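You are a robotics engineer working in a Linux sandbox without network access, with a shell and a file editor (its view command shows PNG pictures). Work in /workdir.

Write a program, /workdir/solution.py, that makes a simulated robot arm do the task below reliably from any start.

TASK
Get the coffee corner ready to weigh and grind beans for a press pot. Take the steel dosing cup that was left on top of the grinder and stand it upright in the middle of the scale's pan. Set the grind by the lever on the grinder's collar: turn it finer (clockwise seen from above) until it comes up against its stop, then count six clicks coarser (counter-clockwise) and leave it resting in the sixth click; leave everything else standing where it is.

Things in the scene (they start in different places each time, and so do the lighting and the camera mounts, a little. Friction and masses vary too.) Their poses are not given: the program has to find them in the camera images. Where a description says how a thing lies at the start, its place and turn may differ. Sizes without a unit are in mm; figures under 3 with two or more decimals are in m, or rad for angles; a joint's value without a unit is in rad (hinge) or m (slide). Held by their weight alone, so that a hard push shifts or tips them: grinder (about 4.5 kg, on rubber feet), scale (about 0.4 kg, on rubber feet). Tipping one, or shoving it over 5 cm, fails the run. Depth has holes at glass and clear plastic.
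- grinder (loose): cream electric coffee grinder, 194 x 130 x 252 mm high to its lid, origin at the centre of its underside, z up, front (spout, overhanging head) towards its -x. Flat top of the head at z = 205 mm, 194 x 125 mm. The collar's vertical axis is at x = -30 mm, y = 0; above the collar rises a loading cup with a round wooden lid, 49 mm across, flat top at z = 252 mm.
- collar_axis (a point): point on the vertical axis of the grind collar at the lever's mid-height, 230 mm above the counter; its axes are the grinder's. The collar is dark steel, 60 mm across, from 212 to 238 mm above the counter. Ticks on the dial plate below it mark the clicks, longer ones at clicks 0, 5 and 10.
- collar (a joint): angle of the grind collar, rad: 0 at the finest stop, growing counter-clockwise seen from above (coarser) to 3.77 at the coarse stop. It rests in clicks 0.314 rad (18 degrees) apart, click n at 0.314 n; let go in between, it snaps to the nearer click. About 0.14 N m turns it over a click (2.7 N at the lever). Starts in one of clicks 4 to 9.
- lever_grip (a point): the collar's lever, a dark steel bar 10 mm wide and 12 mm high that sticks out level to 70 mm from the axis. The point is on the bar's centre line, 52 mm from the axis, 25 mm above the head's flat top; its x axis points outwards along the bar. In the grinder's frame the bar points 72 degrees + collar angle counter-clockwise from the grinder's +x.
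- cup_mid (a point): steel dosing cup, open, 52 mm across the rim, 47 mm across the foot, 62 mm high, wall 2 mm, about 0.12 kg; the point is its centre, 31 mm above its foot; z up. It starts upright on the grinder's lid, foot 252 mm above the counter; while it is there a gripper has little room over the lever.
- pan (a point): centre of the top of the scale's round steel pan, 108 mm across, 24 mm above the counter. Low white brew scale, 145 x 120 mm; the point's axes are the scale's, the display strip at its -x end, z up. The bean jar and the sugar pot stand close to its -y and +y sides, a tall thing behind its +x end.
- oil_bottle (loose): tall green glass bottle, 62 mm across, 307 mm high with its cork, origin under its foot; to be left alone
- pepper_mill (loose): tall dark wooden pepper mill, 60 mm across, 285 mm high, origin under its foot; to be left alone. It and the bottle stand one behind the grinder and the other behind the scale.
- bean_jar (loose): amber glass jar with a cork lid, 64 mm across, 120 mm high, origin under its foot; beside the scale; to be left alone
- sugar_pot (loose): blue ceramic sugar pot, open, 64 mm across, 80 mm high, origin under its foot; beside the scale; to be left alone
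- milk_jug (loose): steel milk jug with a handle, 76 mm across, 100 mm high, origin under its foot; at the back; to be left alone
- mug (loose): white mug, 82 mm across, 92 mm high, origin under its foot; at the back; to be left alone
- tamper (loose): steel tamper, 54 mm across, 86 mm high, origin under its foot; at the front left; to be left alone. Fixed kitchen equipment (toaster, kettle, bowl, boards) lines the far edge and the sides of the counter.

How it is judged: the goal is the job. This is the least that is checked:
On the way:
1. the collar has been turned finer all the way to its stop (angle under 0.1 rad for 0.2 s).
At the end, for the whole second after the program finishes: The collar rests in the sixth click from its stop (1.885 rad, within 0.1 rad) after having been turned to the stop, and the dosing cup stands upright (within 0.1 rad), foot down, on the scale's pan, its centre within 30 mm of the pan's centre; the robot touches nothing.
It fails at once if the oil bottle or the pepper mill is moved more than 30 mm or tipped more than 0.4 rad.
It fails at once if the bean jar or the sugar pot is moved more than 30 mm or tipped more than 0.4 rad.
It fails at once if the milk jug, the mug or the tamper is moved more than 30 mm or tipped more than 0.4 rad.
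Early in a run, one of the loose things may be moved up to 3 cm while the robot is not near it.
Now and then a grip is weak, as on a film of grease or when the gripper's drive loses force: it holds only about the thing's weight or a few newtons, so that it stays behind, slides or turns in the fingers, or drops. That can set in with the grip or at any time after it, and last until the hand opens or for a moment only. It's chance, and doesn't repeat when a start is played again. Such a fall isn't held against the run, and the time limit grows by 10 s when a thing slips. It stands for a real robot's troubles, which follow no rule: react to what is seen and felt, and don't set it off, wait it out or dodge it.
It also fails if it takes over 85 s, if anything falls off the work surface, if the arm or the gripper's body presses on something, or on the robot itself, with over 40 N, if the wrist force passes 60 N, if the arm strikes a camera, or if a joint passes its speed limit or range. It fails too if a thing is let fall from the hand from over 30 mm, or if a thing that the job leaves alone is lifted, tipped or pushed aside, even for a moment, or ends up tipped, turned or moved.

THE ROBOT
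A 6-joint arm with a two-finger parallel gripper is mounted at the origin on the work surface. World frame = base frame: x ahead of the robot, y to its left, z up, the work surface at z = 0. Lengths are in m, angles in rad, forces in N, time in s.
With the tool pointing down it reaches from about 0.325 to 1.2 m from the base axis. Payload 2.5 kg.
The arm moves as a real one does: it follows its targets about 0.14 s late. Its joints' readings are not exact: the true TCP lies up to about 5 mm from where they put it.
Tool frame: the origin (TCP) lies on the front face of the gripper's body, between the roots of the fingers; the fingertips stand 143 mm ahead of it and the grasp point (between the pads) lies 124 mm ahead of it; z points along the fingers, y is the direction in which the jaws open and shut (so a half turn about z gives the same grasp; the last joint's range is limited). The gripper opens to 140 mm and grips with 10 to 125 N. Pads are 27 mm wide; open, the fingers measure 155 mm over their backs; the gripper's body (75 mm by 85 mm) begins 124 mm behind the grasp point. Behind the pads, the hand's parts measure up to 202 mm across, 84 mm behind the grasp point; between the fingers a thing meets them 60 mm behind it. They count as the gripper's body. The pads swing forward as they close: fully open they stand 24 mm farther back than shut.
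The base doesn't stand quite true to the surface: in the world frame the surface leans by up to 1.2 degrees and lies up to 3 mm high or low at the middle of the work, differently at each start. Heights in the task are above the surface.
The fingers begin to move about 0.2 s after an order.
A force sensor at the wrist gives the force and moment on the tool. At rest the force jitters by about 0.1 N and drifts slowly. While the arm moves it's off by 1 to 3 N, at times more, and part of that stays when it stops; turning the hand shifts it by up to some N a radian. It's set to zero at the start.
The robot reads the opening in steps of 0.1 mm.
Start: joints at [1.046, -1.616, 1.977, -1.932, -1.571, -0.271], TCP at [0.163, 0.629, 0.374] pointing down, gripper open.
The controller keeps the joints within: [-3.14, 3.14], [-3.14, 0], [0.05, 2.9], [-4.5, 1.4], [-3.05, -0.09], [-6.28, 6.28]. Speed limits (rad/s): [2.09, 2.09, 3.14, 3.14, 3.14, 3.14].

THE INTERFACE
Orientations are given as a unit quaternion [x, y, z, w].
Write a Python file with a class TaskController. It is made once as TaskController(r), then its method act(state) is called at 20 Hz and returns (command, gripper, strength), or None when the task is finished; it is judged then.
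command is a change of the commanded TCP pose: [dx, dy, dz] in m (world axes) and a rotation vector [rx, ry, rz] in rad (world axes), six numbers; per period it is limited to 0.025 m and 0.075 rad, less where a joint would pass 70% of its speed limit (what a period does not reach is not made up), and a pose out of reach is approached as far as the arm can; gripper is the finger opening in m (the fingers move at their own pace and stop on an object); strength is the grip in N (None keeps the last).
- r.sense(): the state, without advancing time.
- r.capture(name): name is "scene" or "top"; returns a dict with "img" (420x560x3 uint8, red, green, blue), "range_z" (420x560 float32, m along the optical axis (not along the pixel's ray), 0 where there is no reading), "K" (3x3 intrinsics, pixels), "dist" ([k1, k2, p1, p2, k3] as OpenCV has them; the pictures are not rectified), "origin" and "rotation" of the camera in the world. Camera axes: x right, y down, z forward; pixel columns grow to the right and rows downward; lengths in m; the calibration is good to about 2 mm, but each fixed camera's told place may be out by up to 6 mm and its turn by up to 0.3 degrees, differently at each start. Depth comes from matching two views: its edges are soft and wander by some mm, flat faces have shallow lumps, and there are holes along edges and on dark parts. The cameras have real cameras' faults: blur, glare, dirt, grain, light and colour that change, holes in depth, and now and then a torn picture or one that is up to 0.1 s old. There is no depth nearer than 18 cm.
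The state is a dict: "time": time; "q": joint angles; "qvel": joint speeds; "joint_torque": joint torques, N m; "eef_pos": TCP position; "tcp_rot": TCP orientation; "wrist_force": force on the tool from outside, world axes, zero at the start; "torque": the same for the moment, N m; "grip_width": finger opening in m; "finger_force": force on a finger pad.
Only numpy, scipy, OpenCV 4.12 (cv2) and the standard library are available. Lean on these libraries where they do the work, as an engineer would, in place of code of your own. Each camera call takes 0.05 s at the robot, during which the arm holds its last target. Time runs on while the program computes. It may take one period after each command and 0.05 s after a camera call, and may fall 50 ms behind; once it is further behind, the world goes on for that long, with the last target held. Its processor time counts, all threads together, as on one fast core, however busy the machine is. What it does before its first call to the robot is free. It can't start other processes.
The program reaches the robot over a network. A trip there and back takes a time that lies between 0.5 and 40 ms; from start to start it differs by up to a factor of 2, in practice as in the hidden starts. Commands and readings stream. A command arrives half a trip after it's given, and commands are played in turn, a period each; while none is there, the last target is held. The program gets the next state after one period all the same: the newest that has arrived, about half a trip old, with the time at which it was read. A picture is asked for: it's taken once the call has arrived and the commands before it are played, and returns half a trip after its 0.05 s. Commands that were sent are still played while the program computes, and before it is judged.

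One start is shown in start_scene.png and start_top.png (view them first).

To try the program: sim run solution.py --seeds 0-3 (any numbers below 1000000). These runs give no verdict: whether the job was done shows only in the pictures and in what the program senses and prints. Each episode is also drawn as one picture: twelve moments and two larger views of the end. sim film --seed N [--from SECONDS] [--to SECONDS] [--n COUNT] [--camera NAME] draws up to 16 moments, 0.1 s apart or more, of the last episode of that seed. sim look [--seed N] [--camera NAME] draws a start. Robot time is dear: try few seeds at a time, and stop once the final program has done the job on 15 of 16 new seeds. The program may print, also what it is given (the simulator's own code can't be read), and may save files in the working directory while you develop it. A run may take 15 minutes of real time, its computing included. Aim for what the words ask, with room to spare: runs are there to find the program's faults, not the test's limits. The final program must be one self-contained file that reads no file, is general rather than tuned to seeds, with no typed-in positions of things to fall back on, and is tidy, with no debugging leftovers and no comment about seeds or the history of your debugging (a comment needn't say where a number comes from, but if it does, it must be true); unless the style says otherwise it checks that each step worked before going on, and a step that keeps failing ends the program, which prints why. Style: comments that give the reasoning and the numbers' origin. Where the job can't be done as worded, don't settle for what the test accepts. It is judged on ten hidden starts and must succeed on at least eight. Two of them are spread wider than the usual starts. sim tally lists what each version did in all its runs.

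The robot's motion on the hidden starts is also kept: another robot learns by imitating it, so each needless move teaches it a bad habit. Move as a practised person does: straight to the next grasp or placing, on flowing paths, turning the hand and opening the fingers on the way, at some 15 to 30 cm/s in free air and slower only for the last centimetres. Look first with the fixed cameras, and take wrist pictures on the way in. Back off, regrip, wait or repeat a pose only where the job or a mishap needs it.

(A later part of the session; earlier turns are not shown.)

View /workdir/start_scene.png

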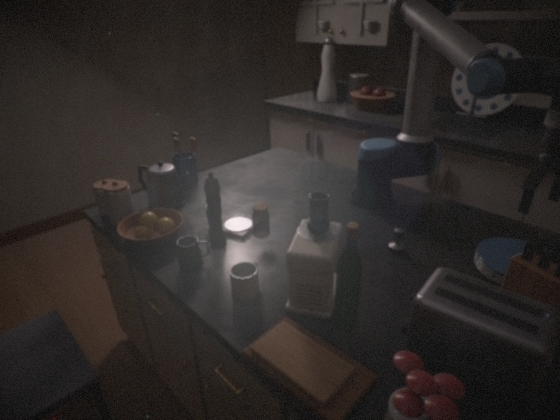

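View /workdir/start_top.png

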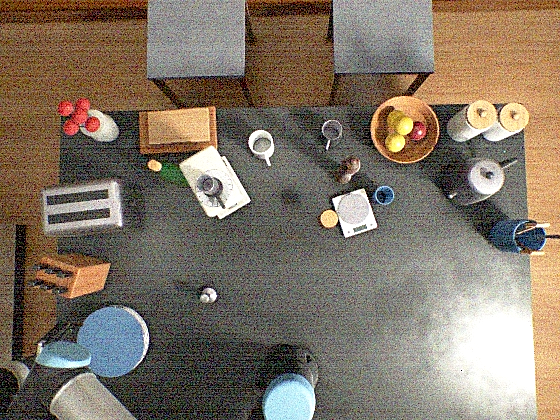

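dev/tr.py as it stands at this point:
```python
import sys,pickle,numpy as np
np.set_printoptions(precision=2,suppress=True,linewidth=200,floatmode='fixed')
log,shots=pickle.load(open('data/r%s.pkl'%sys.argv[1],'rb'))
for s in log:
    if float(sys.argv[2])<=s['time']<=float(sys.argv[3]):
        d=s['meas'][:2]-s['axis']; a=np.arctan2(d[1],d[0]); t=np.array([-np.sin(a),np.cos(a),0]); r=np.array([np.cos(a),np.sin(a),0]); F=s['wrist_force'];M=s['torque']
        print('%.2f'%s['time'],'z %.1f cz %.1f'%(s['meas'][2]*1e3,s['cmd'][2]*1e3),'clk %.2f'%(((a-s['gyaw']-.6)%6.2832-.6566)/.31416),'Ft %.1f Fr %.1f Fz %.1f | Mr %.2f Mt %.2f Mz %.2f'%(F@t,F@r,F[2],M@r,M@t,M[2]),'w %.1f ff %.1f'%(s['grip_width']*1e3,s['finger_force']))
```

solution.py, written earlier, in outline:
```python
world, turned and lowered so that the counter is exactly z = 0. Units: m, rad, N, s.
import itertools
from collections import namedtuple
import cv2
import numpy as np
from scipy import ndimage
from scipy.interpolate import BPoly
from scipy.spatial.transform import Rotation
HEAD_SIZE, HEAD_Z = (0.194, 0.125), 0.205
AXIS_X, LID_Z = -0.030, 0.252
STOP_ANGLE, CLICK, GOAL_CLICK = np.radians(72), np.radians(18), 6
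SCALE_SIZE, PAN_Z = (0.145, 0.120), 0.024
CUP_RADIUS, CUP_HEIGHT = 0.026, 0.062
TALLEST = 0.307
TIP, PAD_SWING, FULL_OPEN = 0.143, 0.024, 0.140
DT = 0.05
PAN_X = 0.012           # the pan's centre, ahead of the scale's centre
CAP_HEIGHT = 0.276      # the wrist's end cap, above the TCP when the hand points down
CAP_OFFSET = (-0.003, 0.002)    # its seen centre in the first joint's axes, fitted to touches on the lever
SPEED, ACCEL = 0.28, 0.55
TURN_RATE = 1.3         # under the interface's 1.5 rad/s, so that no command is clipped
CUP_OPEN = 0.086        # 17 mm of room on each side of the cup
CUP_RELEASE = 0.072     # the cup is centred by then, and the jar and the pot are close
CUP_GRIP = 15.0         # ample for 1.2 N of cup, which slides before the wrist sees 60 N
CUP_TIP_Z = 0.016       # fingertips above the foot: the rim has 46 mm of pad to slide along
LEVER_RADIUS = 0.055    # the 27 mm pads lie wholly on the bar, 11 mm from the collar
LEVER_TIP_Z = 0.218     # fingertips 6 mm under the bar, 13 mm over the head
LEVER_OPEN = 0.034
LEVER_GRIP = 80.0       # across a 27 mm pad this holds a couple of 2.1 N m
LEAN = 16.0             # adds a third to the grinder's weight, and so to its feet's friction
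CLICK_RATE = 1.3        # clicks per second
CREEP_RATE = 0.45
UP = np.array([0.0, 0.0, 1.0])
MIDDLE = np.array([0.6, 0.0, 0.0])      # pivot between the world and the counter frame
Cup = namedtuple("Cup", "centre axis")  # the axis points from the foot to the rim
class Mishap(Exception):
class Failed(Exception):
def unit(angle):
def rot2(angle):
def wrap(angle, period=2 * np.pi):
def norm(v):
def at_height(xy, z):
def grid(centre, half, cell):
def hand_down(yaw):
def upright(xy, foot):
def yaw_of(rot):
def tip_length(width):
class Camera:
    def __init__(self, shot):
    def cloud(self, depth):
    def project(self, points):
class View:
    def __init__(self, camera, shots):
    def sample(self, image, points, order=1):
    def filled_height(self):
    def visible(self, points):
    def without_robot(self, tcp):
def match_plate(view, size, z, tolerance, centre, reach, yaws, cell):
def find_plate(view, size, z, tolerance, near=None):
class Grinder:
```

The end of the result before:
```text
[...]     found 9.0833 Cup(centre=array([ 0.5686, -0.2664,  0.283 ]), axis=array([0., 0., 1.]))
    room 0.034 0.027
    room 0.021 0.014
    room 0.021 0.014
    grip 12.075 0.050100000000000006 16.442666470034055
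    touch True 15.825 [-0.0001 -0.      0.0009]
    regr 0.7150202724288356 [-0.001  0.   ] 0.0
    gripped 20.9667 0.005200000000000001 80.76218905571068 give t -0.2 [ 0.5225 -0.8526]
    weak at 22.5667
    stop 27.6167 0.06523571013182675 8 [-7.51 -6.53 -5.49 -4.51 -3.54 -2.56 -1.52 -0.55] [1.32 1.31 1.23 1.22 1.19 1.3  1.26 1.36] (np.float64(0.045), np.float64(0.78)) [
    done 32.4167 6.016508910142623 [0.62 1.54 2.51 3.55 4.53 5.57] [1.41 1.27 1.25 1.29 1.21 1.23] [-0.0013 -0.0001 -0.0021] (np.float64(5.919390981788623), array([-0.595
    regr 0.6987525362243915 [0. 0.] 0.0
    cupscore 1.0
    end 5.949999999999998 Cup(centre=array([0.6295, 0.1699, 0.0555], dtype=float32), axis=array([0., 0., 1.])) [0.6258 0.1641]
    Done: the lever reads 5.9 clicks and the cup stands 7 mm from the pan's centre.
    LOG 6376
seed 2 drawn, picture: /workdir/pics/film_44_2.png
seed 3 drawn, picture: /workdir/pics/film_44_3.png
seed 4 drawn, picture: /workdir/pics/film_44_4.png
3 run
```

```bash
cd /workdir; python3 dev/tr.py 3277 18.6 23.8; echo; python3 dev/tr.py 6376 22.2 23.6;  python3 dev/tr.py 6083 4.2 5.6
```

```text
18.62 z 361.0 cz 361.0 clk 4.00 Ft 0.2 Fr -0.3 Fz -0.1 | Mr 0.03 Mt -0.05 Mz 0.00 w 19.1 ff 0.0
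18.67 z 361.0 cz 361.0 clk 4.00 Ft 0.2 Fr -0.4 Fz -0.2 | Mr 0.03 Mt -0.05 Mz -0.00 w 18.1 ff 0.0
18.72 z 361.0 cz 361.0 clk 4.00 Ft 0.4 Fr -0.3 Fz -0.1 | Mr 0.02 Mt -0.05 Mz -0.00 w 16.1 ff 0.0
18.77 z 361.0 cz 361.0 clk 4.00 Ft 0.2 Fr -0.2 Fz -0.0 | Mr 0.02 Mt -0.05 Mz -0.00 w 15.1 ff 0.0
18.82 z 361.0 cz 361.0 clk 4.00 Ft 0.4 Fr -0.3 Fz -0.4 | Mr 0.02 Mt -0.05 Mz -0.00 w 14.1 ff 0.0
18.87 z 361.0 cz 361.0 clk 4.00 Ft 0.4 Fr -0.3 Fz -0.1 | Mr 0.03 Mt -0.04 Mz -0.00 w 13.1 ff 0.0
18.92 z 361.0 cz 361.0 clk 4.00 Ft 0.4 Fr -0.3 Fz 0.0 | Mr 0.02 Mt -0.05 Mz -0.01 w 12.1 ff 0.0
18.97 z 361.0 cz 361.0 clk 4.00 Ft 0.1 Fr -0.3 Fz -0.1 | Mr 0.02 Mt -0.05 Mz -0.00 w 11.1 ff 0.0
19.02 z 361.0 cz 361.0 clk 4.00 Ft -0.8 Fr -0.2 Fz -0.2 | Mr -0.30 Mt -0.06 Mz 0.05 w 10.1 ff 1.6
19.07 z 361.1 cz 361.0 clk 4.00 Ft -2.1 Fr -0.1 Fz -0.0 | Mr -0.79 Mt -0.15 Mz 0.18 w 9.4 ff 10.5
19.12 z 361.1 cz 360.9 clk 3.99 Ft -2.4 Fr 0.5 Fz 0.6 | Mr -0.89 Mt -0.30 Mz 0.20 w 8.8 ff 20.5
19.17 z 361.1 cz 360.9 clk 3.99 Ft -1.9 Fr 1.1 Fz 1.6 | Mr -0.75 Mt -0.53 Mz 0.18 w 8.2 ff 30.7
19.22 z 361.1 cz 360.8 clk 3.99 Ft -1.4 Fr 2.1 Fz 2.9 | Mr -0.55 Mt -0.80 Mz 0.17 w 7.5 ff 40.9
19.27 z 361.2 cz 360.7 clk 3.98 Ft -0.7 Fr 3.1 Fz 4.6 | Mr -0.34 Mt -1.06 Mz 0.13 w 6.9 ff 51.0
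19.32 z 361.2 cz 360.7 clk 3.98 Ft -0.1 Fr 3.4 Fz 6.0 | Mr -0.16 Mt -1.28 Mz 0.12 w 6.3 ff 61.1
19.37 z 361.2 cz 360.6 clk 3.98 Ft 0.5 Fr 4.4 Fz 7.5 | Mr 0.09 Mt -1.56 Mz 0.08 w 5.1 ff 81.1
19.42 z 361.2 cz 360.6 clk 3.97 Ft 0.9 Fr 4.0 Fz 8.0 | Mr 0.14 Mt -1.45 Mz 0.07 w 5.1 ff 81.1
19.47 z 361.2 cz 360.6 clk 3.97 Ft -0.3 Fr 3.7 Fz 7.8 | Mr -0.18 Mt -1.31 Mz 0.18 w 5.1 ff 81.1
19.52 z 361.2 cz 360.5 clk 3.95 Ft -1.2 Fr 2.8 Fz 7.6 | Mr -0.63 Mt -1.13 Mz 0.33 w 5.1 ff 81.2
19.57 z 361.2 cz 360.5 clk 3.92 Ft -3.5 Fr 2.4 Fz 7.7 | Mr -1.19 Mt -0.94 Mz 0.55 w 5.1 ff 81.6
19.62 z 361.2 cz 360.4 clk 3.88 Ft -4.2 Fr 1.8 Fz 7.1 | Mr -1.67 Mt -0.74 Mz 0.78 w 5.1 ff 82.2
19.67 z 361.2 cz 360.4 clk 3.83 Ft -4.9 Fr 1.8 Fz 7.6 | Mr -1.74 Mt -0.71 Mz 0.95 w 5.2 ff 82.9
19.72 z 361.2 cz 360.4 clk 3.76 Ft -4.0 Fr 2.0 Fz 8.3 | Mr -1.49 Mt -0.80 Mz 1.06 w 5.2 ff 83.6
19.77 z 361.2 cz 360.3 clk 3.70 Ft -2.1 Fr 1.9 Fz 10.2 | Mr -1.04 Mt -0.96 Mz 1.14 w 5.2 ff 84.3
19.82 z 361.3 cz 360.3 clk 3.63 Ft -0.2 Fr 1.9 Fz 11.4 | Mr -0.50 Mt -1.14 Mz 1.19 w 5.2 ff 84.8
19.87 z 361.2 cz 360.2 clk 3.56 Ft -10.2 Fr -3.2 Fz 1.8 | Mr -3.49 Mt 0.95 Mz 0.62 w 5.1 ff 82.2
19.92 z 361.1 cz 360.2 clk 3.49 Ft -8.1 Fr -2.2 Fz 3.1 | Mr -3.16 Mt 0.95 Mz 0.55 w 5.1 ff 82.1
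19.97 z 361.1 cz 360.1 clk 3.42 Ft -8.1 Fr -2.2 Fz 3.6 | Mr -3.03 Mt 0.97 Mz 0.50 w 5.1 ff 82.0
20.02 z 361.1 cz 360.1 clk 3.35 Ft -7.3 Fr -1.9 Fz 4.3 | Mr -2.65 Mt 0.75 Mz 0.44 w 5.1 ff 81.9
20.07 z 361.1 cz 360.0 clk 3.28 Ft -6.6 Fr -1.7 Fz 5.1 | Mr -2.23 Mt 0.51 Mz 0.39 w 5.1 ff 81.7
20.12 z 361.1 cz 359.9 clk 3.21 Ft -4.6 Fr -1.1 Fz 5.9 | Mr -1.87 Mt 0.34 Mz 0.32 w 5.1 ff 81.5
20.17 z 361.0 cz 359.9 clk 3.13 Ft -4.0 Fr -0.5 Fz 6.9 | Mr -1.51 Mt 0.19 Mz 0.25 w 5.1 ff 81.3
20.22 z 361.0 cz 359.9 clk 3.06 Ft -3.4 Fr 0.2 Fz 8.0 | Mr -1.15 Mt 0.08 Mz 0.18 w 5.1 ff 81.2
20.27 z 361.0 cz 359.8 clk 2.99 Ft -0.7 Fr 0.9 Fz 11.2 | Mr -0.39 Mt -0.38 Mz 0.25 w 5.1 ff 81.4
20.32 z 361.0 cz 359.8 clk 2.92 Ft 1.3 Fr 2.9 Fz 13.0 | Mr 0.40 Mt -0.69 Mz 0.30 w 5.1 ff 81.6
20.37 z 361.0 cz 359.8 clk 2.86 Ft 3.5 Fr 2.9 Fz 15.0 | Mr 1.05 Mt -0.88 Mz 0.35 w 5.2 ff 81.8
20.42 z 361.0 cz 359.8 clk 2.79 Ft 5.3 Fr 2.5 Fz 16.1 | Mr 1.59 Mt -0.96 Mz 0.42 w 5.2 ff 82.0
20.47 z 361.0 cz 359.8 clk 2.73 Ft 6.4 Fr 2.4 Fz 18.0 | Mr 1.98 Mt -0.92 Mz 0.49 w 5.2 ff 82.3
20.52 z 361.0 cz 359.8 clk 2.66 Ft -0.5 Fr -2.1 Fz 10.3 | Mr -0.37 Mt 0.76 Mz 0.09 w 5.1 ff 81.3
20.57 z 361.0 cz 359.8 clk 2.60 Ft -2.1 Fr -3.3 Fz 9.5 | Mr -0.64 Mt 1.03 Mz 0.12 w 5.1 ff 81.2
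20.62 z 361.0 cz 359.7 clk 2.54 Ft -2.5 Fr -3.3 Fz 8.8 | Mr -0.85 Mt 1.22 Mz 0.13 w 5.1 ff 81.2
20.67 z 361.0 cz 359.7 clk 2.47 Ft -1.6 Fr -3.4 Fz 9.3 | Mr -0.81 Mt 1.16 Mz 0.16 w 5.1 ff 81.3
20.72 z 361.0 cz 359.7 clk 2.41 Ft -0.8 Fr -2.6 Fz 9.5 | Mr -0.67 Mt 1.13 Mz 0.14 w 5.1 ff 81.3
20.77 z 360.9 cz 359.6 clk 2.34 Ft -0.6 Fr -2.5 Fz 9.5 | Mr -0.56 Mt 1.03 Mz 0.11 w 5.1 ff 81.3
20.82 z 360.9 cz 359.6 clk 2.28 Ft -1.1 Fr -2.7 Fz 10.7 | Mr -0.49 Mt 0.96 Mz 0.09 w 5.1 ff 81.3
20.87 z 360.9 cz 359.6 clk 2.21 Ft -1.5 Fr -2.4 Fz 11.5 | Mr -0.42 Mt 0.91 Mz 0.05 w 5.1 ff 81.3
20.92 z 360.9 cz 359.6 clk 2.14 Ft -1.2 Fr -2.1 Fz 12.2 | Mr -0.34 Mt 0.86 Mz 0.04 w 5.1 ff 81.4
20.97 z 360.9 cz 359.6 clk 2.08 Ft -1.1 Fr -2.0 Fz 11.5 | Mr -0.29 Mt 0.84 Mz 0.01 w 5.1 ff 81.4
21.02 z 360.9 cz 359.5 clk 2.01 Ft 1.0 Fr -0.5 Fz 13.1 | Mr 0.26 Mt 0.52 Mz 0.08 w 5.1 ff 81.5
21.07 z 360.9 cz 359.5 clk 1.95 Ft 3.4 Fr -0.4 Fz 15.6 | Mr 0.97 Mt 0.25 Mz 0.15 w 5.2 ff 81.7
21.12 z 360.9 cz 359.5 clk 1.88 Ft 4.5 Fr 0.1 Fz 18.0 | Mr 1.56 Mt 0.07 Mz 0.22 w 5.2 ff 81.9
21.17 z 360.9 cz 359.6 clk 1.82 Ft 5.6 Fr -0.1 Fz 19.5 | Mr 2.03 Mt -0.02 Mz 0.30 w 5.2 ff 82.0
21.22 z 361.0 cz 359.6 clk 1.76 Ft 6.3 Fr 0.7 Fz 18.7 | Mr 2.20 Mt 0.06 Mz 0.35 w 5.2 ff 82.1
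21.27 z 360.9 cz 359.6 clk 1.69 Ft -0.8 Fr -2.5 Fz 12.0 | Mr -0.13 Mt 1.13 Mz 0.05 w 5.1 ff 81.5
21.32 z 360.9 cz 359.5 clk 1.63 Ft -1.6 Fr -3.0 Fz 11.2 | Mr -0.46 Mt 1.26 Mz 0.09 w 5.1 ff 81.4
21.37 z 360.9 cz 359.5 clk 1.57 Ft -1.8 Fr -3.1 Fz 11.4 | Mr -0.64 Mt 1.33 Mz 0.10 w 5.1 ff 81.4
21.42 z 360.9 cz 359.5 clk 1.51 Ft -1.7 Fr -2.9 Fz 12.4 | Mr -0.56 Mt 1.28 Mz 0.14 w 5.1 ff 81.4
21.47 z 360.9 cz 359.5 clk 1.44 Ft -1.8 Fr -2.5 Fz 12.5 | Mr -0.52 Mt 1.27 Mz 0.12 w 5.1 ff 81.5
21.52 z 360.9 cz 359.5 clk 1.38 Ft -1.9 Fr -2.7 Fz 12.6 | Mr -0.43 Mt 1.25 Mz 0.09 w 5.1 ff 81.5
21.57 z 360.9 cz 359.5 clk 1.31 Ft -0.7 Fr -2.8 Fz 13.3 | Mr -0.34 Mt 1.23 Mz 0.06 w 5.1 ff 81.5
21.62 z 360.9 cz 359.4 clk 1.24 Ft -0.5 Fr -3.2 Fz 12.9 | Mr -0.28 Mt 1.22 Mz 0.03 w 5.1 ff 81.5
21.67 z 360.8 cz 359.4 clk 1.18 Ft -0.4 Fr -2.7 Fz 13.8 | Mr -0.21 Mt 1.20 Mz 0.02 w 5.1 ff 81.5
21.72 z 360.8 cz 359.4 clk 1.11 Ft -0.6 Fr -3.1 Fz 14.7 | Mr -0.18 Mt 1.20 Mz -0.01 w 5.1 ff 81.5
21.77 z 360.8 cz 359.4 clk 1.05 Ft -0.1 Fr -2.5 Fz 15.1 | Mr 0.07 Mt 1.06 Mz 0.04 w 5.1 ff 81.6
21.82 z 360.9 cz 359.4 clk 0.98 Ft 2.3 Fr -2.3 Fz 17.4 | Mr 0.79 Mt 0.85 Mz 0.13 w 5.1 ff 81.7
21.87 z 360.9 cz 359.4 clk 0.92 Ft 3.8 Fr -2.2 Fz 18.8 | Mr 1.42 Mt 0.70 Mz 0.20 w 5.2 ff 81.9
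21.92 z 360.9 cz 359.5 clk 0.86 Ft 5.9 Fr -1.2 Fz 20.2 | Mr 1.97 Mt 0.61 Mz 0.28 w 5.2 ff 82.1
21.97 z 360.9 cz 359.5 clk 0.79 Ft 7.0 Fr -0.8 Fz 21.5 | Mr 2.40 Mt 0.53 Mz 0.35 w 5.2 ff 82.3
22.02 z 360.9 cz 359.5 clk 0.73 Ft -1.1 Fr -2.8 Fz 11.7 | Mr -0.37 Mt 1.33 Mz 0.09 w 5.1 ff 81.5
22.07 z 360.9 cz 359.5 clk 0.67 Ft -1.6 Fr -2.6 Fz 13.0 | Mr -0.38 Mt 1.20 Mz 0.09 w 5.1 ff 81.6
22.12 z 360.9 cz 359.4 clk 0.61 Ft -1.8 Fr -3.8 Fz 12.7 | Mr -0.65 Mt 1.24 Mz 0.10 w 5.1 ff 81.5
22.17 z 360.9 cz 359.4 clk 0.55 Ft -1.8 Fr -3.3 Fz 12.7 | Mr -0.62 Mt 1.19 Mz 0.07 w 5.1 ff 81.5
22.22 z 360.9 cz 359.4 clk 0.51 Ft -1.1 Fr -2.7 Fz 13.8 | Mr -0.45 Mt 1.12 Mz 0.05 w 5.1 ff 81.6
22.27 z 360.9 cz 359.4 clk 0.47 Ft -0.5 Fr -2.1 Fz 15.0 | Mr -0.28 Mt 1.05 Mz 0.05 w 5.1 ff 81.6
22.32 z 360.9 cz 359.4 clk 0.44 Ft -0.1 Fr -2.0 Fz 15.2 | Mr -0.16 Mt 1.01 Mz 0.07 w 5.1 ff 81.6
22.37 z 360.9 cz 359.4 clk 0.41 Ft -0.1 Fr -1.8 Fz 15.3 | Mr -0.12 Mt 0.99 Mz 0.05 w 5.1 ff 81.6
22.42 z 360.9 cz 359.4 clk 0.39 Ft 0.0 Fr -2.2 Fz 15.7 | Mr -0.09 Mt 0.96 Mz 0.03 w 5.1 ff 81.7
22.47 z 360.9 cz 359.4 clk 0.37 Ft 0.2 Fr -2.0 Fz 15.9 | Mr -0.07 Mt 0.92 Mz 0.03 w 5.1 ff 81.7
22.52 z 360.9 cz 359.4 clk 0.34 Ft -0.2 Fr -2.1 Fz 15.6 | Mr -0.07 Mt 0.87 Mz 0.02 w 5.1 ff 81.6
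22.57 z 360.9 cz 359.4 clk 0.32 Ft -0.1 Fr -1.8 Fz 15.6 | Mr -0.11 Mt 0.85 Mz 0.01 w 5.1 ff 81.6
22.62 z 360.9 cz 359.4 clk 0.30 Ft -0.4 Fr -1.8 Fz 15.5 | Mr -0.12 Mt 0.79 Mz 0.01 w 5.1 ff 81.6
22.67 z 360.9 cz 359.4 clk 0.28 Ft -0.3 Fr -1.6 Fz 15.8 | Mr -0.10 Mt 0.74 Mz 0.01 w 5.1 ff 81.6
22.72 z 360.9 cz 359.4 clk 0.25 Ft -0.4 Fr -1.5 Fz 15.9 | Mr -0.07 Mt 0.69 Mz 0.00 w 5.1 ff 81.6
22.77 z 360.9 cz 359.4 clk 0.23 Ft -0.5 Fr -1.0 Fz 15.2 | Mr -0.08 Mt 0.67 Mz -0.00 w 5.1 ff 81.6
22.82 z 360.9 cz 359.4 clk 0.21 Ft -0.1 Fr -1.4 Fz 15.5 | Mr -0.09 Mt 0.63 Mz -0.01 w 5.1 ff 81.6
22.87 z 360.9 cz 359.4 clk 0.18 Ft 0.0 Fr -1.0 Fz 15.1 | Mr -0.06 Mt 0.61 Mz -0.01 w 5.1 ff 81.6
22.92 z 360.9 cz 359.4 clk 0.16 Ft -0.1 Fr -0.8 Fz 15.9 | Mr -0.07 Mt 0.61 Mz -0.01 w 5.1 ff 81.6
22.97 z 360.9 cz 359.4 clk 0.14 Ft -0.5 Fr -1.2 Fz 15.7 | Mr -0.09 Mt 0.61 Mz -0.02 w 5.1 ff 81.6
23.02 z 360.9 cz 359.4 clk 0.11 Ft -0.8 Fr -1.3 Fz 15.2 | Mr -0.10 Mt 0.61 Mz -0.03 w 5.1 ff 81.6
23.07 z 360.9 cz 359.4 clk 0.09 Ft -0.3 Fr -0.7 Fz 15.3 | Mr -0.09 Mt 0.60 Mz -0.02 w 5.1 ff 81.6
23.12 z 360.9 cz 359.4 clk 0.07 Ft 0.0 Fr -0.9 Fz 15.5 | Mr 0.04 Mt 0.59 Mz -0.01 w 5.1 ff 81.6
23.17 z 360.9 cz 359.4 clk 0.05 Ft 0.5 Fr -1.1 Fz 16.3 | Mr 0.19 Mt 0.57 Mz 0.01 w 5.1 ff 81.7
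23.22 z 360.9 cz 359.4 clk 0.02 Ft 2.2 Fr -1.2 Fz 17.5 | Mr 0.89 Mt 0.63 Mz 0.10 w 5.1 ff 81.8
23.27 z 360.8 cz 359.4 clk 0.01 Ft 5.7 Fr -1.3 Fz 19.8 | Mr 1.99 Mt 0.72 Mz 0.33 w 5.2 ff 82.1
23.32 z 360.8 cz 359.4 clk -0.01 Ft 7.9 Fr -1.8 Fz 21.8 | Mr 2.94 Mt 0.81 Mz 0.56 w 5.2 ff 82.9
23.37 z 360.8 cz 359.5 clk -0.02 Ft 10.5 Fr -2.2 Fz 23.2 | Mr 3.73 Mt 0.88 Mz 0.78 w 5.2 ff 84.1
23.42 z 360.8 cz 359.5 clk -0.04 Ft 12.3 Fr -2.2 Fz 23.8 | Mr 4.34 Mt 0.90 Mz 1.00 w 5.2 ff 85.3
23.47 z 360.8 cz 359.6 clk -0.03 Ft 11.0 Fr -1.6 Fz 22.5 | Mr 3.78 Mt 0.80 Mz 1.04 w 5.2 ff 85.2
23.52 z 360.8 cz 359.6 clk -0.02 Ft 6.9 Fr -1.2 Fz 19.9 | Mr 2.38 Mt 0.56 Mz 0.83 w 5.2 ff 83.7
23.57 z 360.9 cz 359.6 clk 0.01 Ft 2.1 Fr 0.1 Fz 16.5 | Mr 0.85 Mt 0.27 Mz 0.46 w 5.2 ff 82.2
23.62 z 361.0 cz 359.6 clk 0.04 Ft -1.1 Fr 0.6 Fz 13.8 | Mr -0.17 Mt 0.03 Mz -0.02 w 5.1 ff 81.5
23.67 z 360.9 cz 359.6 clk 0.09 Ft 0.2 Fr 0.4 Fz 13.6 | Mr 0.15 Mt -0.02 Mz -0.23 w 5.1 ff 81.5
23.72 z 360.8 cz 359.5 clk 0.15 Ft 1.5 Fr 0.8 Fz 13.4 | Mr 0.51 Mt 0.02 Mz -0.47 w 5.1 ff 81.8
23.77 z 360.8 cz 359.5 clk 0.22 Ft 2.5 Fr 0.4 Fz 13.9 | Mr 1.00 Mt 0.09 Mz -0.74 w 5.2 ff 82.5

22.22 z 361.0 cz 359.8 clk 6.55 Ft 2.4 Fr -4.6 Fz 6.0 | Mr 0.76 Mt 1.30 Mz 1.01 w 5.2 ff 83.1
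22.27 z 360.9 cz 359.8 clk 6.49 Ft 3.3 Fr -4.1 Fz 6.3 | Mr 0.93 Mt 1.18 Mz 1.11 w 5.2 ff 83.7
22.32 z 360.8 cz 359.8 clk 6.42 Ft -10.3 Fr -0.4 Fz 14.4 | Mr -3.55 Mt -0.25 Mz 0.33 w 5.2 ff 83.0
22.37 z 360.8 cz 359.7 clk 6.34 Ft -6.1 Fr -0.8 Fz 14.0 | Mr -2.09 Mt -0.30 Mz 0.19 w 5.2 ff 82.1
22.42 z 360.9 cz 359.7 clk 6.28 Ft -6.1 Fr 0.8 Fz 14.8 | Mr -2.09 Mt -0.55 Mz 0.20 w 5.2 ff 82.2
22.47 z 360.9 cz 359.7 clk 6.21 Ft -5.5 Fr 1.2 Fz 14.3 | Mr -1.86 Mt -0.44 Mz 0.21 w 5.2 ff 82.1
22.52 z 360.9 cz 359.7 clk 6.14 Ft -4.9 Fr 0.1 Fz 13.7 | Mr -1.65 Mt -0.32 Mz 0.20 w 5.2 ff 81.9
22.57 z 360.9 cz 359.7 clk 6.07 Ft -3.8 Fr -0.4 Fz 13.1 | Mr -1.43 Mt -0.14 Mz 0.21 w 5.2 ff 81.7
22.62 z 360.9 cz 359.7 clk 6.01 Ft -3.5 Fr -0.9 Fz 13.0 | Mr -1.10 Mt 0.08 Mz 0.26 w 5.2 ff 81.5
22.67 z 360.9 cz 359.7 clk 5.94 Ft -1.8 Fr -1.5 Fz 12.0 | Mr -0.66 Mt 0.36 Mz 0.33 w 5.4 ff 77.1
22.72 z 360.9 cz 359.6 clk 5.87 Ft -0.2 Fr -1.6 Fz 12.2 | Mr -0.31 Mt 0.53 Mz 0.44 w 5.4 ff 77.2
22.77 z 360.9 cz 359.6 clk 5.81 Ft 0.2 Fr -1.6 Fz 12.0 | Mr -0.01 Mt 0.64 Mz 0.53 w 5.4 ff 77.2
22.82 z 360.9 cz 359.6 clk 5.74 Ft 1.1 Fr -1.8 Fz 11.3 | Mr 0.26 Mt 0.73 Mz 0.64 w 5.4 ff 77.3
22.87 z 360.9 cz 359.6 clk 5.68 Ft 2.1 Fr -2.5 Fz 11.0 | Mr 0.48 Mt 0.76 Mz 0.74 w 5.4 ff 77.5
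22.92 z 360.9 cz 359.5 clk 5.62 Ft 2.6 Fr -2.8 Fz 10.6 | Mr 0.67 Mt 0.77 Mz 0.84 w 5.4 ff 77.7
22.97 z 360.9 cz 359.5 clk 5.56 Ft 3.0 Fr -2.9 Fz 10.7 | Mr 0.85 Mt 0.76 Mz 0.95 w 5.4 ff 77.9
23.02 z 360.9 cz 359.5 clk 5.50 Ft 2.7 Fr -2.1 Fz 11.0 | Mr 1.00 Mt 0.75 Mz 1.05 w 5.4 ff 78.2
23.07 z 360.9 cz 359.4 clk 5.43 Ft 1.4 Fr -6.3 Fz 4.4 | Mr 0.24 Mt 2.15 Mz 0.98 w 5.4 ff 77.3
23.12 z 360.7 cz 359.4 clk 5.36 Ft -4.3 Fr -2.2 Fz 12.3 | Mr -1.66 Mt 0.90 Mz 0.12 w 5.5 ff 76.9
23.17 z 360.8 cz 359.4 clk 5.29 Ft -5.3 Fr -1.4 Fz 14.3 | Mr -1.68 Mt 0.39 Mz 0.13 w 5.5 ff 77.1
23.22 z 360.8 cz 359.4 clk 5.23 Ft -5.5 Fr -1.4 Fz 14.2 | Mr -1.66 Mt 0.32 Mz 0.17 w 5.5 ff 77.1
23.27 z 360.8 cz 359.4 clk 5.16 Ft -4.7 Fr -1.1 Fz 15.0 | Mr -1.57 Mt 0.19 Mz 0.19 w 5.5 ff 77.2
23.32 z 360.8 cz 359.4 clk 5.10 Ft -4.1 Fr -1.0 Fz 14.5 | Mr -1.45 Mt 0.12 Mz 0.20 w 5.5 ff 77.2
23.37 z 360.8 cz 359.4 clk 5.03 Ft -3.4 Fr -0.5 Fz 14.5 | Mr -1.18 Mt 0.04 Mz 0.24 w 5.5 ff 77.2
23.42 z 360.8 cz 359.4 clk 4.96 Ft -2.8 Fr -0.1 Fz 14.9 | Mr -0.83 Mt -0.04 Mz 0.32 w 5.5 ff 77.3
23.47 z 360.8 cz 359.4 clk 4.90 Ft -1.3 Fr 0.0 Fz 15.1 | Mr -0.48 Mt -0.11 Mz 0.42 w 5.5 ff 77.4
23.52 z 360.8 cz 359.4 clk 4.83 Ft -0.3 Fr -0.1 Fz 15.4 | Mr -0.15 Mt -0.11 Mz 0.52 w 5.5 ff 77.5
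23.57 z 360.9 cz 359.4 clk 4.77 Ft 0.6 Fr -0.5 Fz 14.6 | Mr 0.15 Mt -0.10 Mz 0.62 w 5.5 ff 77.6
4.42 z 407.7 cz 407.7 clk 1.73 Ft 0.0 Fr 0.2 Fz 0.3 | Mr 0.04 Mt 0.01 Mz -0.01 w 53.3 ff 0.0
4.47 z 407.9 cz 407.7 clk 1.68 Ft 0.1 Fr 0.2 Fz 1.6 | Mr 0.15 Mt 0.02 Mz -0.01 w 51.7 ff 14.9
4.53 z 407.9 cz 407.7 clk 1.68 Ft 0.4 Fr 0.3 Fz 2.1 | Mr 0.15 Mt 0.01 Mz -0.01 w 51.7 ff 14.9
4.58 z 407.9 cz 407.7 clk 1.68 Ft 0.3 Fr 0.3 Fz 1.9 | Mr 0.15 Mt 0.00 Mz -0.00 w 51.7 ff 14.9
4.62 z 407.9 cz 407.7 clk 1.68 Ft 0.3 Fr 0.3 Fz 2.0 | Mr 0.15 Mt 0.01 Mz -0.00 w 51.7 ff 14.9
4.67 z 407.8 cz 407.7 clk 1.70 Ft 0.1 Fr 0.2 Fz 0.2 | Mr 0.03 Mt 0.03 Mz 0.01 w 50.1 ff 13.5
4.72 z 407.7 cz 409.1 clk 1.71 Ft -0.1 Fr 0.3 Fz 0.2 | Mr 0.01 Mt 0.03 Mz -0.00 w 50.3 ff 7.2
4.78 z 407.7 cz 411.8 clk 1.71 Ft -0.0 Fr 0.2 Fz 0.2 | Mr -0.00 Mt 0.03 Mz -0.01 w 50.4 ff 5.5
4.83 z 407.9 cz 415.9 clk 1.74 Ft -0.1 Fr 0.0 Fz -0.8 | Mr 0.00 Mt 0.02 Mz -0.00 w 50.4 ff 5.3
4.88 z 408.6 cz 421.4 clk 1.77 Ft 0.2 Fr 0.1 Fz -1.5 | Mr -0.00 Mt 0.03 Mz -0.01 w 50.4 ff 5.2
4.92 z 410.3 cz 428.3 clk 1.79 Ft 0.1 Fr -0.2 Fz -1.1 | Mr 0.00 Mt 0.03 Mz -0.00 w 50.4 ff 5.1
4.97 z 413.2 cz 436.6 clk 1.80 Ft -0.1 Fr -0.4 Fz -2.9 | Mr 0.05 Mt 0.02 Mz -0.00 w 49.9 ff 19.4
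5.03 z 417.3 cz 445.6 clk 1.81 Ft -0.1 Fr -0.1 Fz -3.6 | Mr 0.04 Mt 0.01 Mz -0.00 w 49.9 ff 19.4
5.08 z 422.9 cz 453.1 clk 1.80 Ft 0.0 Fr -0.4 Fz -2.8 | Mr 0.04 Mt 0.02 Mz 0.00 w 49.9 ff 19.4
5.12 z 429.7 cz 459.4 clk 1.78 Ft 0.3 Fr 0.1 Fz -2.1 | Mr 0.05 Mt 0.01 Mz -0.00 w 49.9 ff 19.4
5.17 z 437.5 cz 463.8 clk 1.73 Ft 0.2 Fr -0.7 Fz -2.3 | Mr 0.04 Mt 0.01 Mz 0.00 w 49.9 ff 19.4
5.22 z 445.2 cz 465.1 clk 1.67 Ft -0.7 Fr 0.6 Fz -1.1 | Mr 0.05 Mt -0.01 Mz -0.00 w 49.9 ff 19.4
5.28 z 452.2 cz 464.9 clk 1.47 Ft 0.7 Fr 0.8 Fz -0.0 | Mr 0.11 Mt -0.12 Mz -0.01 w 49.9 ff 19.4
5.33 z 457.7 cz 463.8 clk 0.39 Ft 0.7 Fr 0.5 Fz 1.1 | Mr 0.17 Mt -0.10 Mz 0.00 w 49.9 ff 19.4
5.38 z 461.4 cz 461.8 clk 16.08 Ft -0.1 Fr -0.2 Fz 0.4 | Mr 0.10 Mt 0.12 Mz 0.00 w 49.9 ff 19.4
5.42 z 463.1 cz 458.9 clk 14.11 Ft 0.6 Fr -0.7 Fz -0.4 | Mr -0.00 Mt 0.15 Mz -0.00 w 49.9 ff 19.4
5.47 z 463.4 cz 455.3 clk 13.62 Ft 0.5 Fr -0.6 Fz -0.4 | Mr -0.01 Mt 0.14 Mz 0.01 w 49.9 ff 19.4
5.53 z 462.5 cz 450.8 clk 13.42 Ft 0.5 Fr -1.2 Fz -0.6 | Mr -0.03 Mt 0.14 Mz 0.01 w 49.9 ff 19.4
5.58 z 460.6 cz 445.6 clk 13.31 Ft 0.3 Fr -2.1 Fz -1.6 | Mr -0.04 Mt 0.14 Mz 0.01 w 49.9 ff 19.4
```

```bash
cd /workdir; ls data/r*; cat > dev/t5.py <<'E'
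import sys,pickle,glob; sys.path.insert(0,'.')
from solution import *
np.set_printoptions(precision=1,suppress=True); T=[]; D=[]
for f in sorted(glob.glob('data/r*.pkl')):
    try: log,shots=pickle.load(open(f,'rb'))
    except Exception: continue
    if log[-1]['time']<24 or f[6:10] in('4682',): continue
    tops=[c for k,s,c in shots if k=='top']; cam=Camera(tops[0]); v0=View(cam,tops[:2]); g0=Grinder(v0); v=View(cam,tops[-2:]); g=Grinder(v)
    u=unit(np.linspace(0,2*np.pi,48,endpoint=False)); eye=cam.origin[:2]-g.axis
    z=np.where(u@eye>0,.212,.238); S=grid((0,0),.009,.0005).reshape(-1,1,2)
    P=lambda r: np.concatenate([g.axis+S+u*r,np.broadcast_to(z[:,None],(len(S),48,1))],-1)
    sc=(v.sample(v.grey,P(.033))-v.sample(v.grey,P(.027))).mean(1); d=S[sc.argmax(),0]
    _,cd,yd=find_plate(v,HEAD_SIZE,HEAD_Z,.015); r1=g.read_lever(v); r0=g0.read_lever(v0)
    c=g.centre; cup=cup_on_lid(v0,g0.axis).centre[:2]-g.axis-d; g.centre=c+d; r2=g.read_lever(v)
    print(f[6:10],'eye',(eye*1e3).round(),'collar-axis',d*1e3,'in grinder',d@rot2(g.yaw)*1e3,'collar-depthaxis',(g.axis-cd-AXIS_X*unit(yd))*1e3,'yaw-depth %.1f'%np.degrees(g.yaw-yd),'cup',cup*1e3,'lever %.2f %.2f -> %.2f'%(r0,r1 or 0,r2 or 0))
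    G=g.axis+grid((0,0),.08,.0005)[::-1,::-1]@rot2(g.yaw).T; a,b,_=cam.project(at_height(G,.236)); im=cv2.remap(tops[-1]['img'][...,::-1].copy(),a.astype('f4'),b.astype('f4'),2)
    cv2.circle(im,(160,160),60,(0,0,255)); cv2.line(im,(160,160),(160,300),(0,0,255)); T.append(im)
while len(T)%6: T.append(T[0]*0)
cv2.imwrite('dev/all.png',np.vstack([np.hstack(T[i:i+6]) for i in range(0,len(T),6)]))
E
python3 dev/t5.py
```

View /workdir/dev/all.png

```text
data/r0248.pkl
data/r0361.pkl
data/r1082.pkl
data/r2674.pkl
data/r3277.pkl
data/r4291.pkl
data/r4682.pkl
data/r5025.pkl
data/r5431.pkl
data/r5821.pkl
data/r6083.pkl
data/r6376.pkl
data/r7599.pkl
data/r8049.pkl
data/r8417.pkl
data/r8457.pkl
data/r9115.pkl
data/r9175.pkl
0248 eye [-39. 283.] collar-axis [ 3.5 -1. ] in grinder [ 3.6 -0.2] collar-depthaxis [ 7.4 -2.5] yaw-depth 1.0 cup [ 1.5 -3.3] lever 3.90 6.00 -> 6.00
0361 eye [ 54. 220.] collar-axis [ 1.  -3.5] in grinder [ 0.9 -3.5] collar-depthaxis [ 1.  -3.5] yaw-depth 0.0 cup [2.  4.7] lever 7.10 0.00 -> 0.00
1082 eye [  51. -225.] collar-axis [1.5 3.5] in grinder [0.8 3.7] collar-depthaxis [1.3 0.7] yaw-depth 1.5 cup [-3.8 -1.5] lever 6.80 5.75 -> 5.95
2674 eye [32. 98.] collar-axis [1. 0.] in grinder [1. 0.] collar-depthaxis [ 2.9 -5.8] yaw-depth 3.5 cup [2.4 2.1] lever 4.90 5.95 -> 5.95
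3277 eye [  53. -199.] collar-axis [1.5 4. ] in grinder [2.7 3.3] collar-depthaxis [5.4 3.2] yaw-depth -0.5 cup [ 0.4 -3.4] lever 3.85 5.85 -> 6.05
4291 eye [  37. -244.] collar-axis [0.5 4.5] in grinder [2.7 3.6] collar-depthaxis [-0.4  0.3] yaw-depth 0.5 cup [-0.2 -0.4] lever 8.00 5.85 -> 6.05
5025 eye [-113.  113.] collar-axis [ 4.5 -1. ] in grinder [ 4.2 -1.8] collar-depthaxis [4.2 0.3] yaw-depth -2.5 cup [0.5 2.5] lever 4.95 6.15 -> 6.00
5431 eye [ 88. 286.] collar-axis [-0.5 -5.5] in grinder [-2.3 -5. ] collar-depthaxis [-1.4 -4.7] yaw-depth 0.5 cup [-1.5  2.8] lever 7.05 6.05 -> 5.75
5821 eye [-83. 155.] collar-axis [ 2.5 -0.5] in grinder [ 1.5 -2.1] collar-depthaxis [ 2.2 -1.3] yaw-depth 2.0 cup [ 3.5 -0.1] lever 7.00 5.95 -> 5.85
6083 eye [  60. -277.] collar-axis [0. 5.] in grinder [-0.7  4.9] collar-depthaxis [0.  4.3] yaw-depth -0.5 cup [-0.4  1. ] lever 8.95 5.80 -> 6.10
6376 eye [-83. 246.] collar-axis [ 3.  -2.5] in grinder [ 3.2 -2.3] collar-depthaxis [ 2.9 -3.3] yaw-depth 1.5 cup [-1.3  4.2] lever 8.05 5.95 -> 5.85
7599 eye [ -65. -216.] collar-axis [4. 5.] in grinder [4.8 4.2] collar-depthaxis [4.  2.7] yaw-depth 0.5 cup [1.8 0.3] lever 5.75 5.75 -> 6.00
8049 eye [ -17. -231.] collar-axis [0.5 3.5] in grinder [-0.4  3.5] collar-depthaxis [3.6 0.8] yaw-depth -0.5 cup [ 2.2 -4. ] lever 8.95 5.95 -> 6.15
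8417 eye [ 53. 162.] collar-axis [ 1.  -2.5] in grinder [ 0.9 -2.5] collar-depthaxis [ 3.  -0.8] yaw-depth 0.5 cup [-3.4  0.7] lever 7.05 6.05 -> 5.90
8457 eye [ -42. -322.] collar-axis [3. 4.] in grinder [3.6 3.4] collar-depthaxis [3. 3.] yaw-depth 0.0 cup [ 1.5 -1. ] lever 4.80 5.95 -> 6.10
9175 eye [-14. 247.] collar-axis [ 2.  -3.5] in grinder [ 0.5 -4. ] collar-depthaxis [ 1.  -2.5] yaw-depth 0.0 cup [2.3 1.3] lever 4.05 6.05 -> 5.85
```

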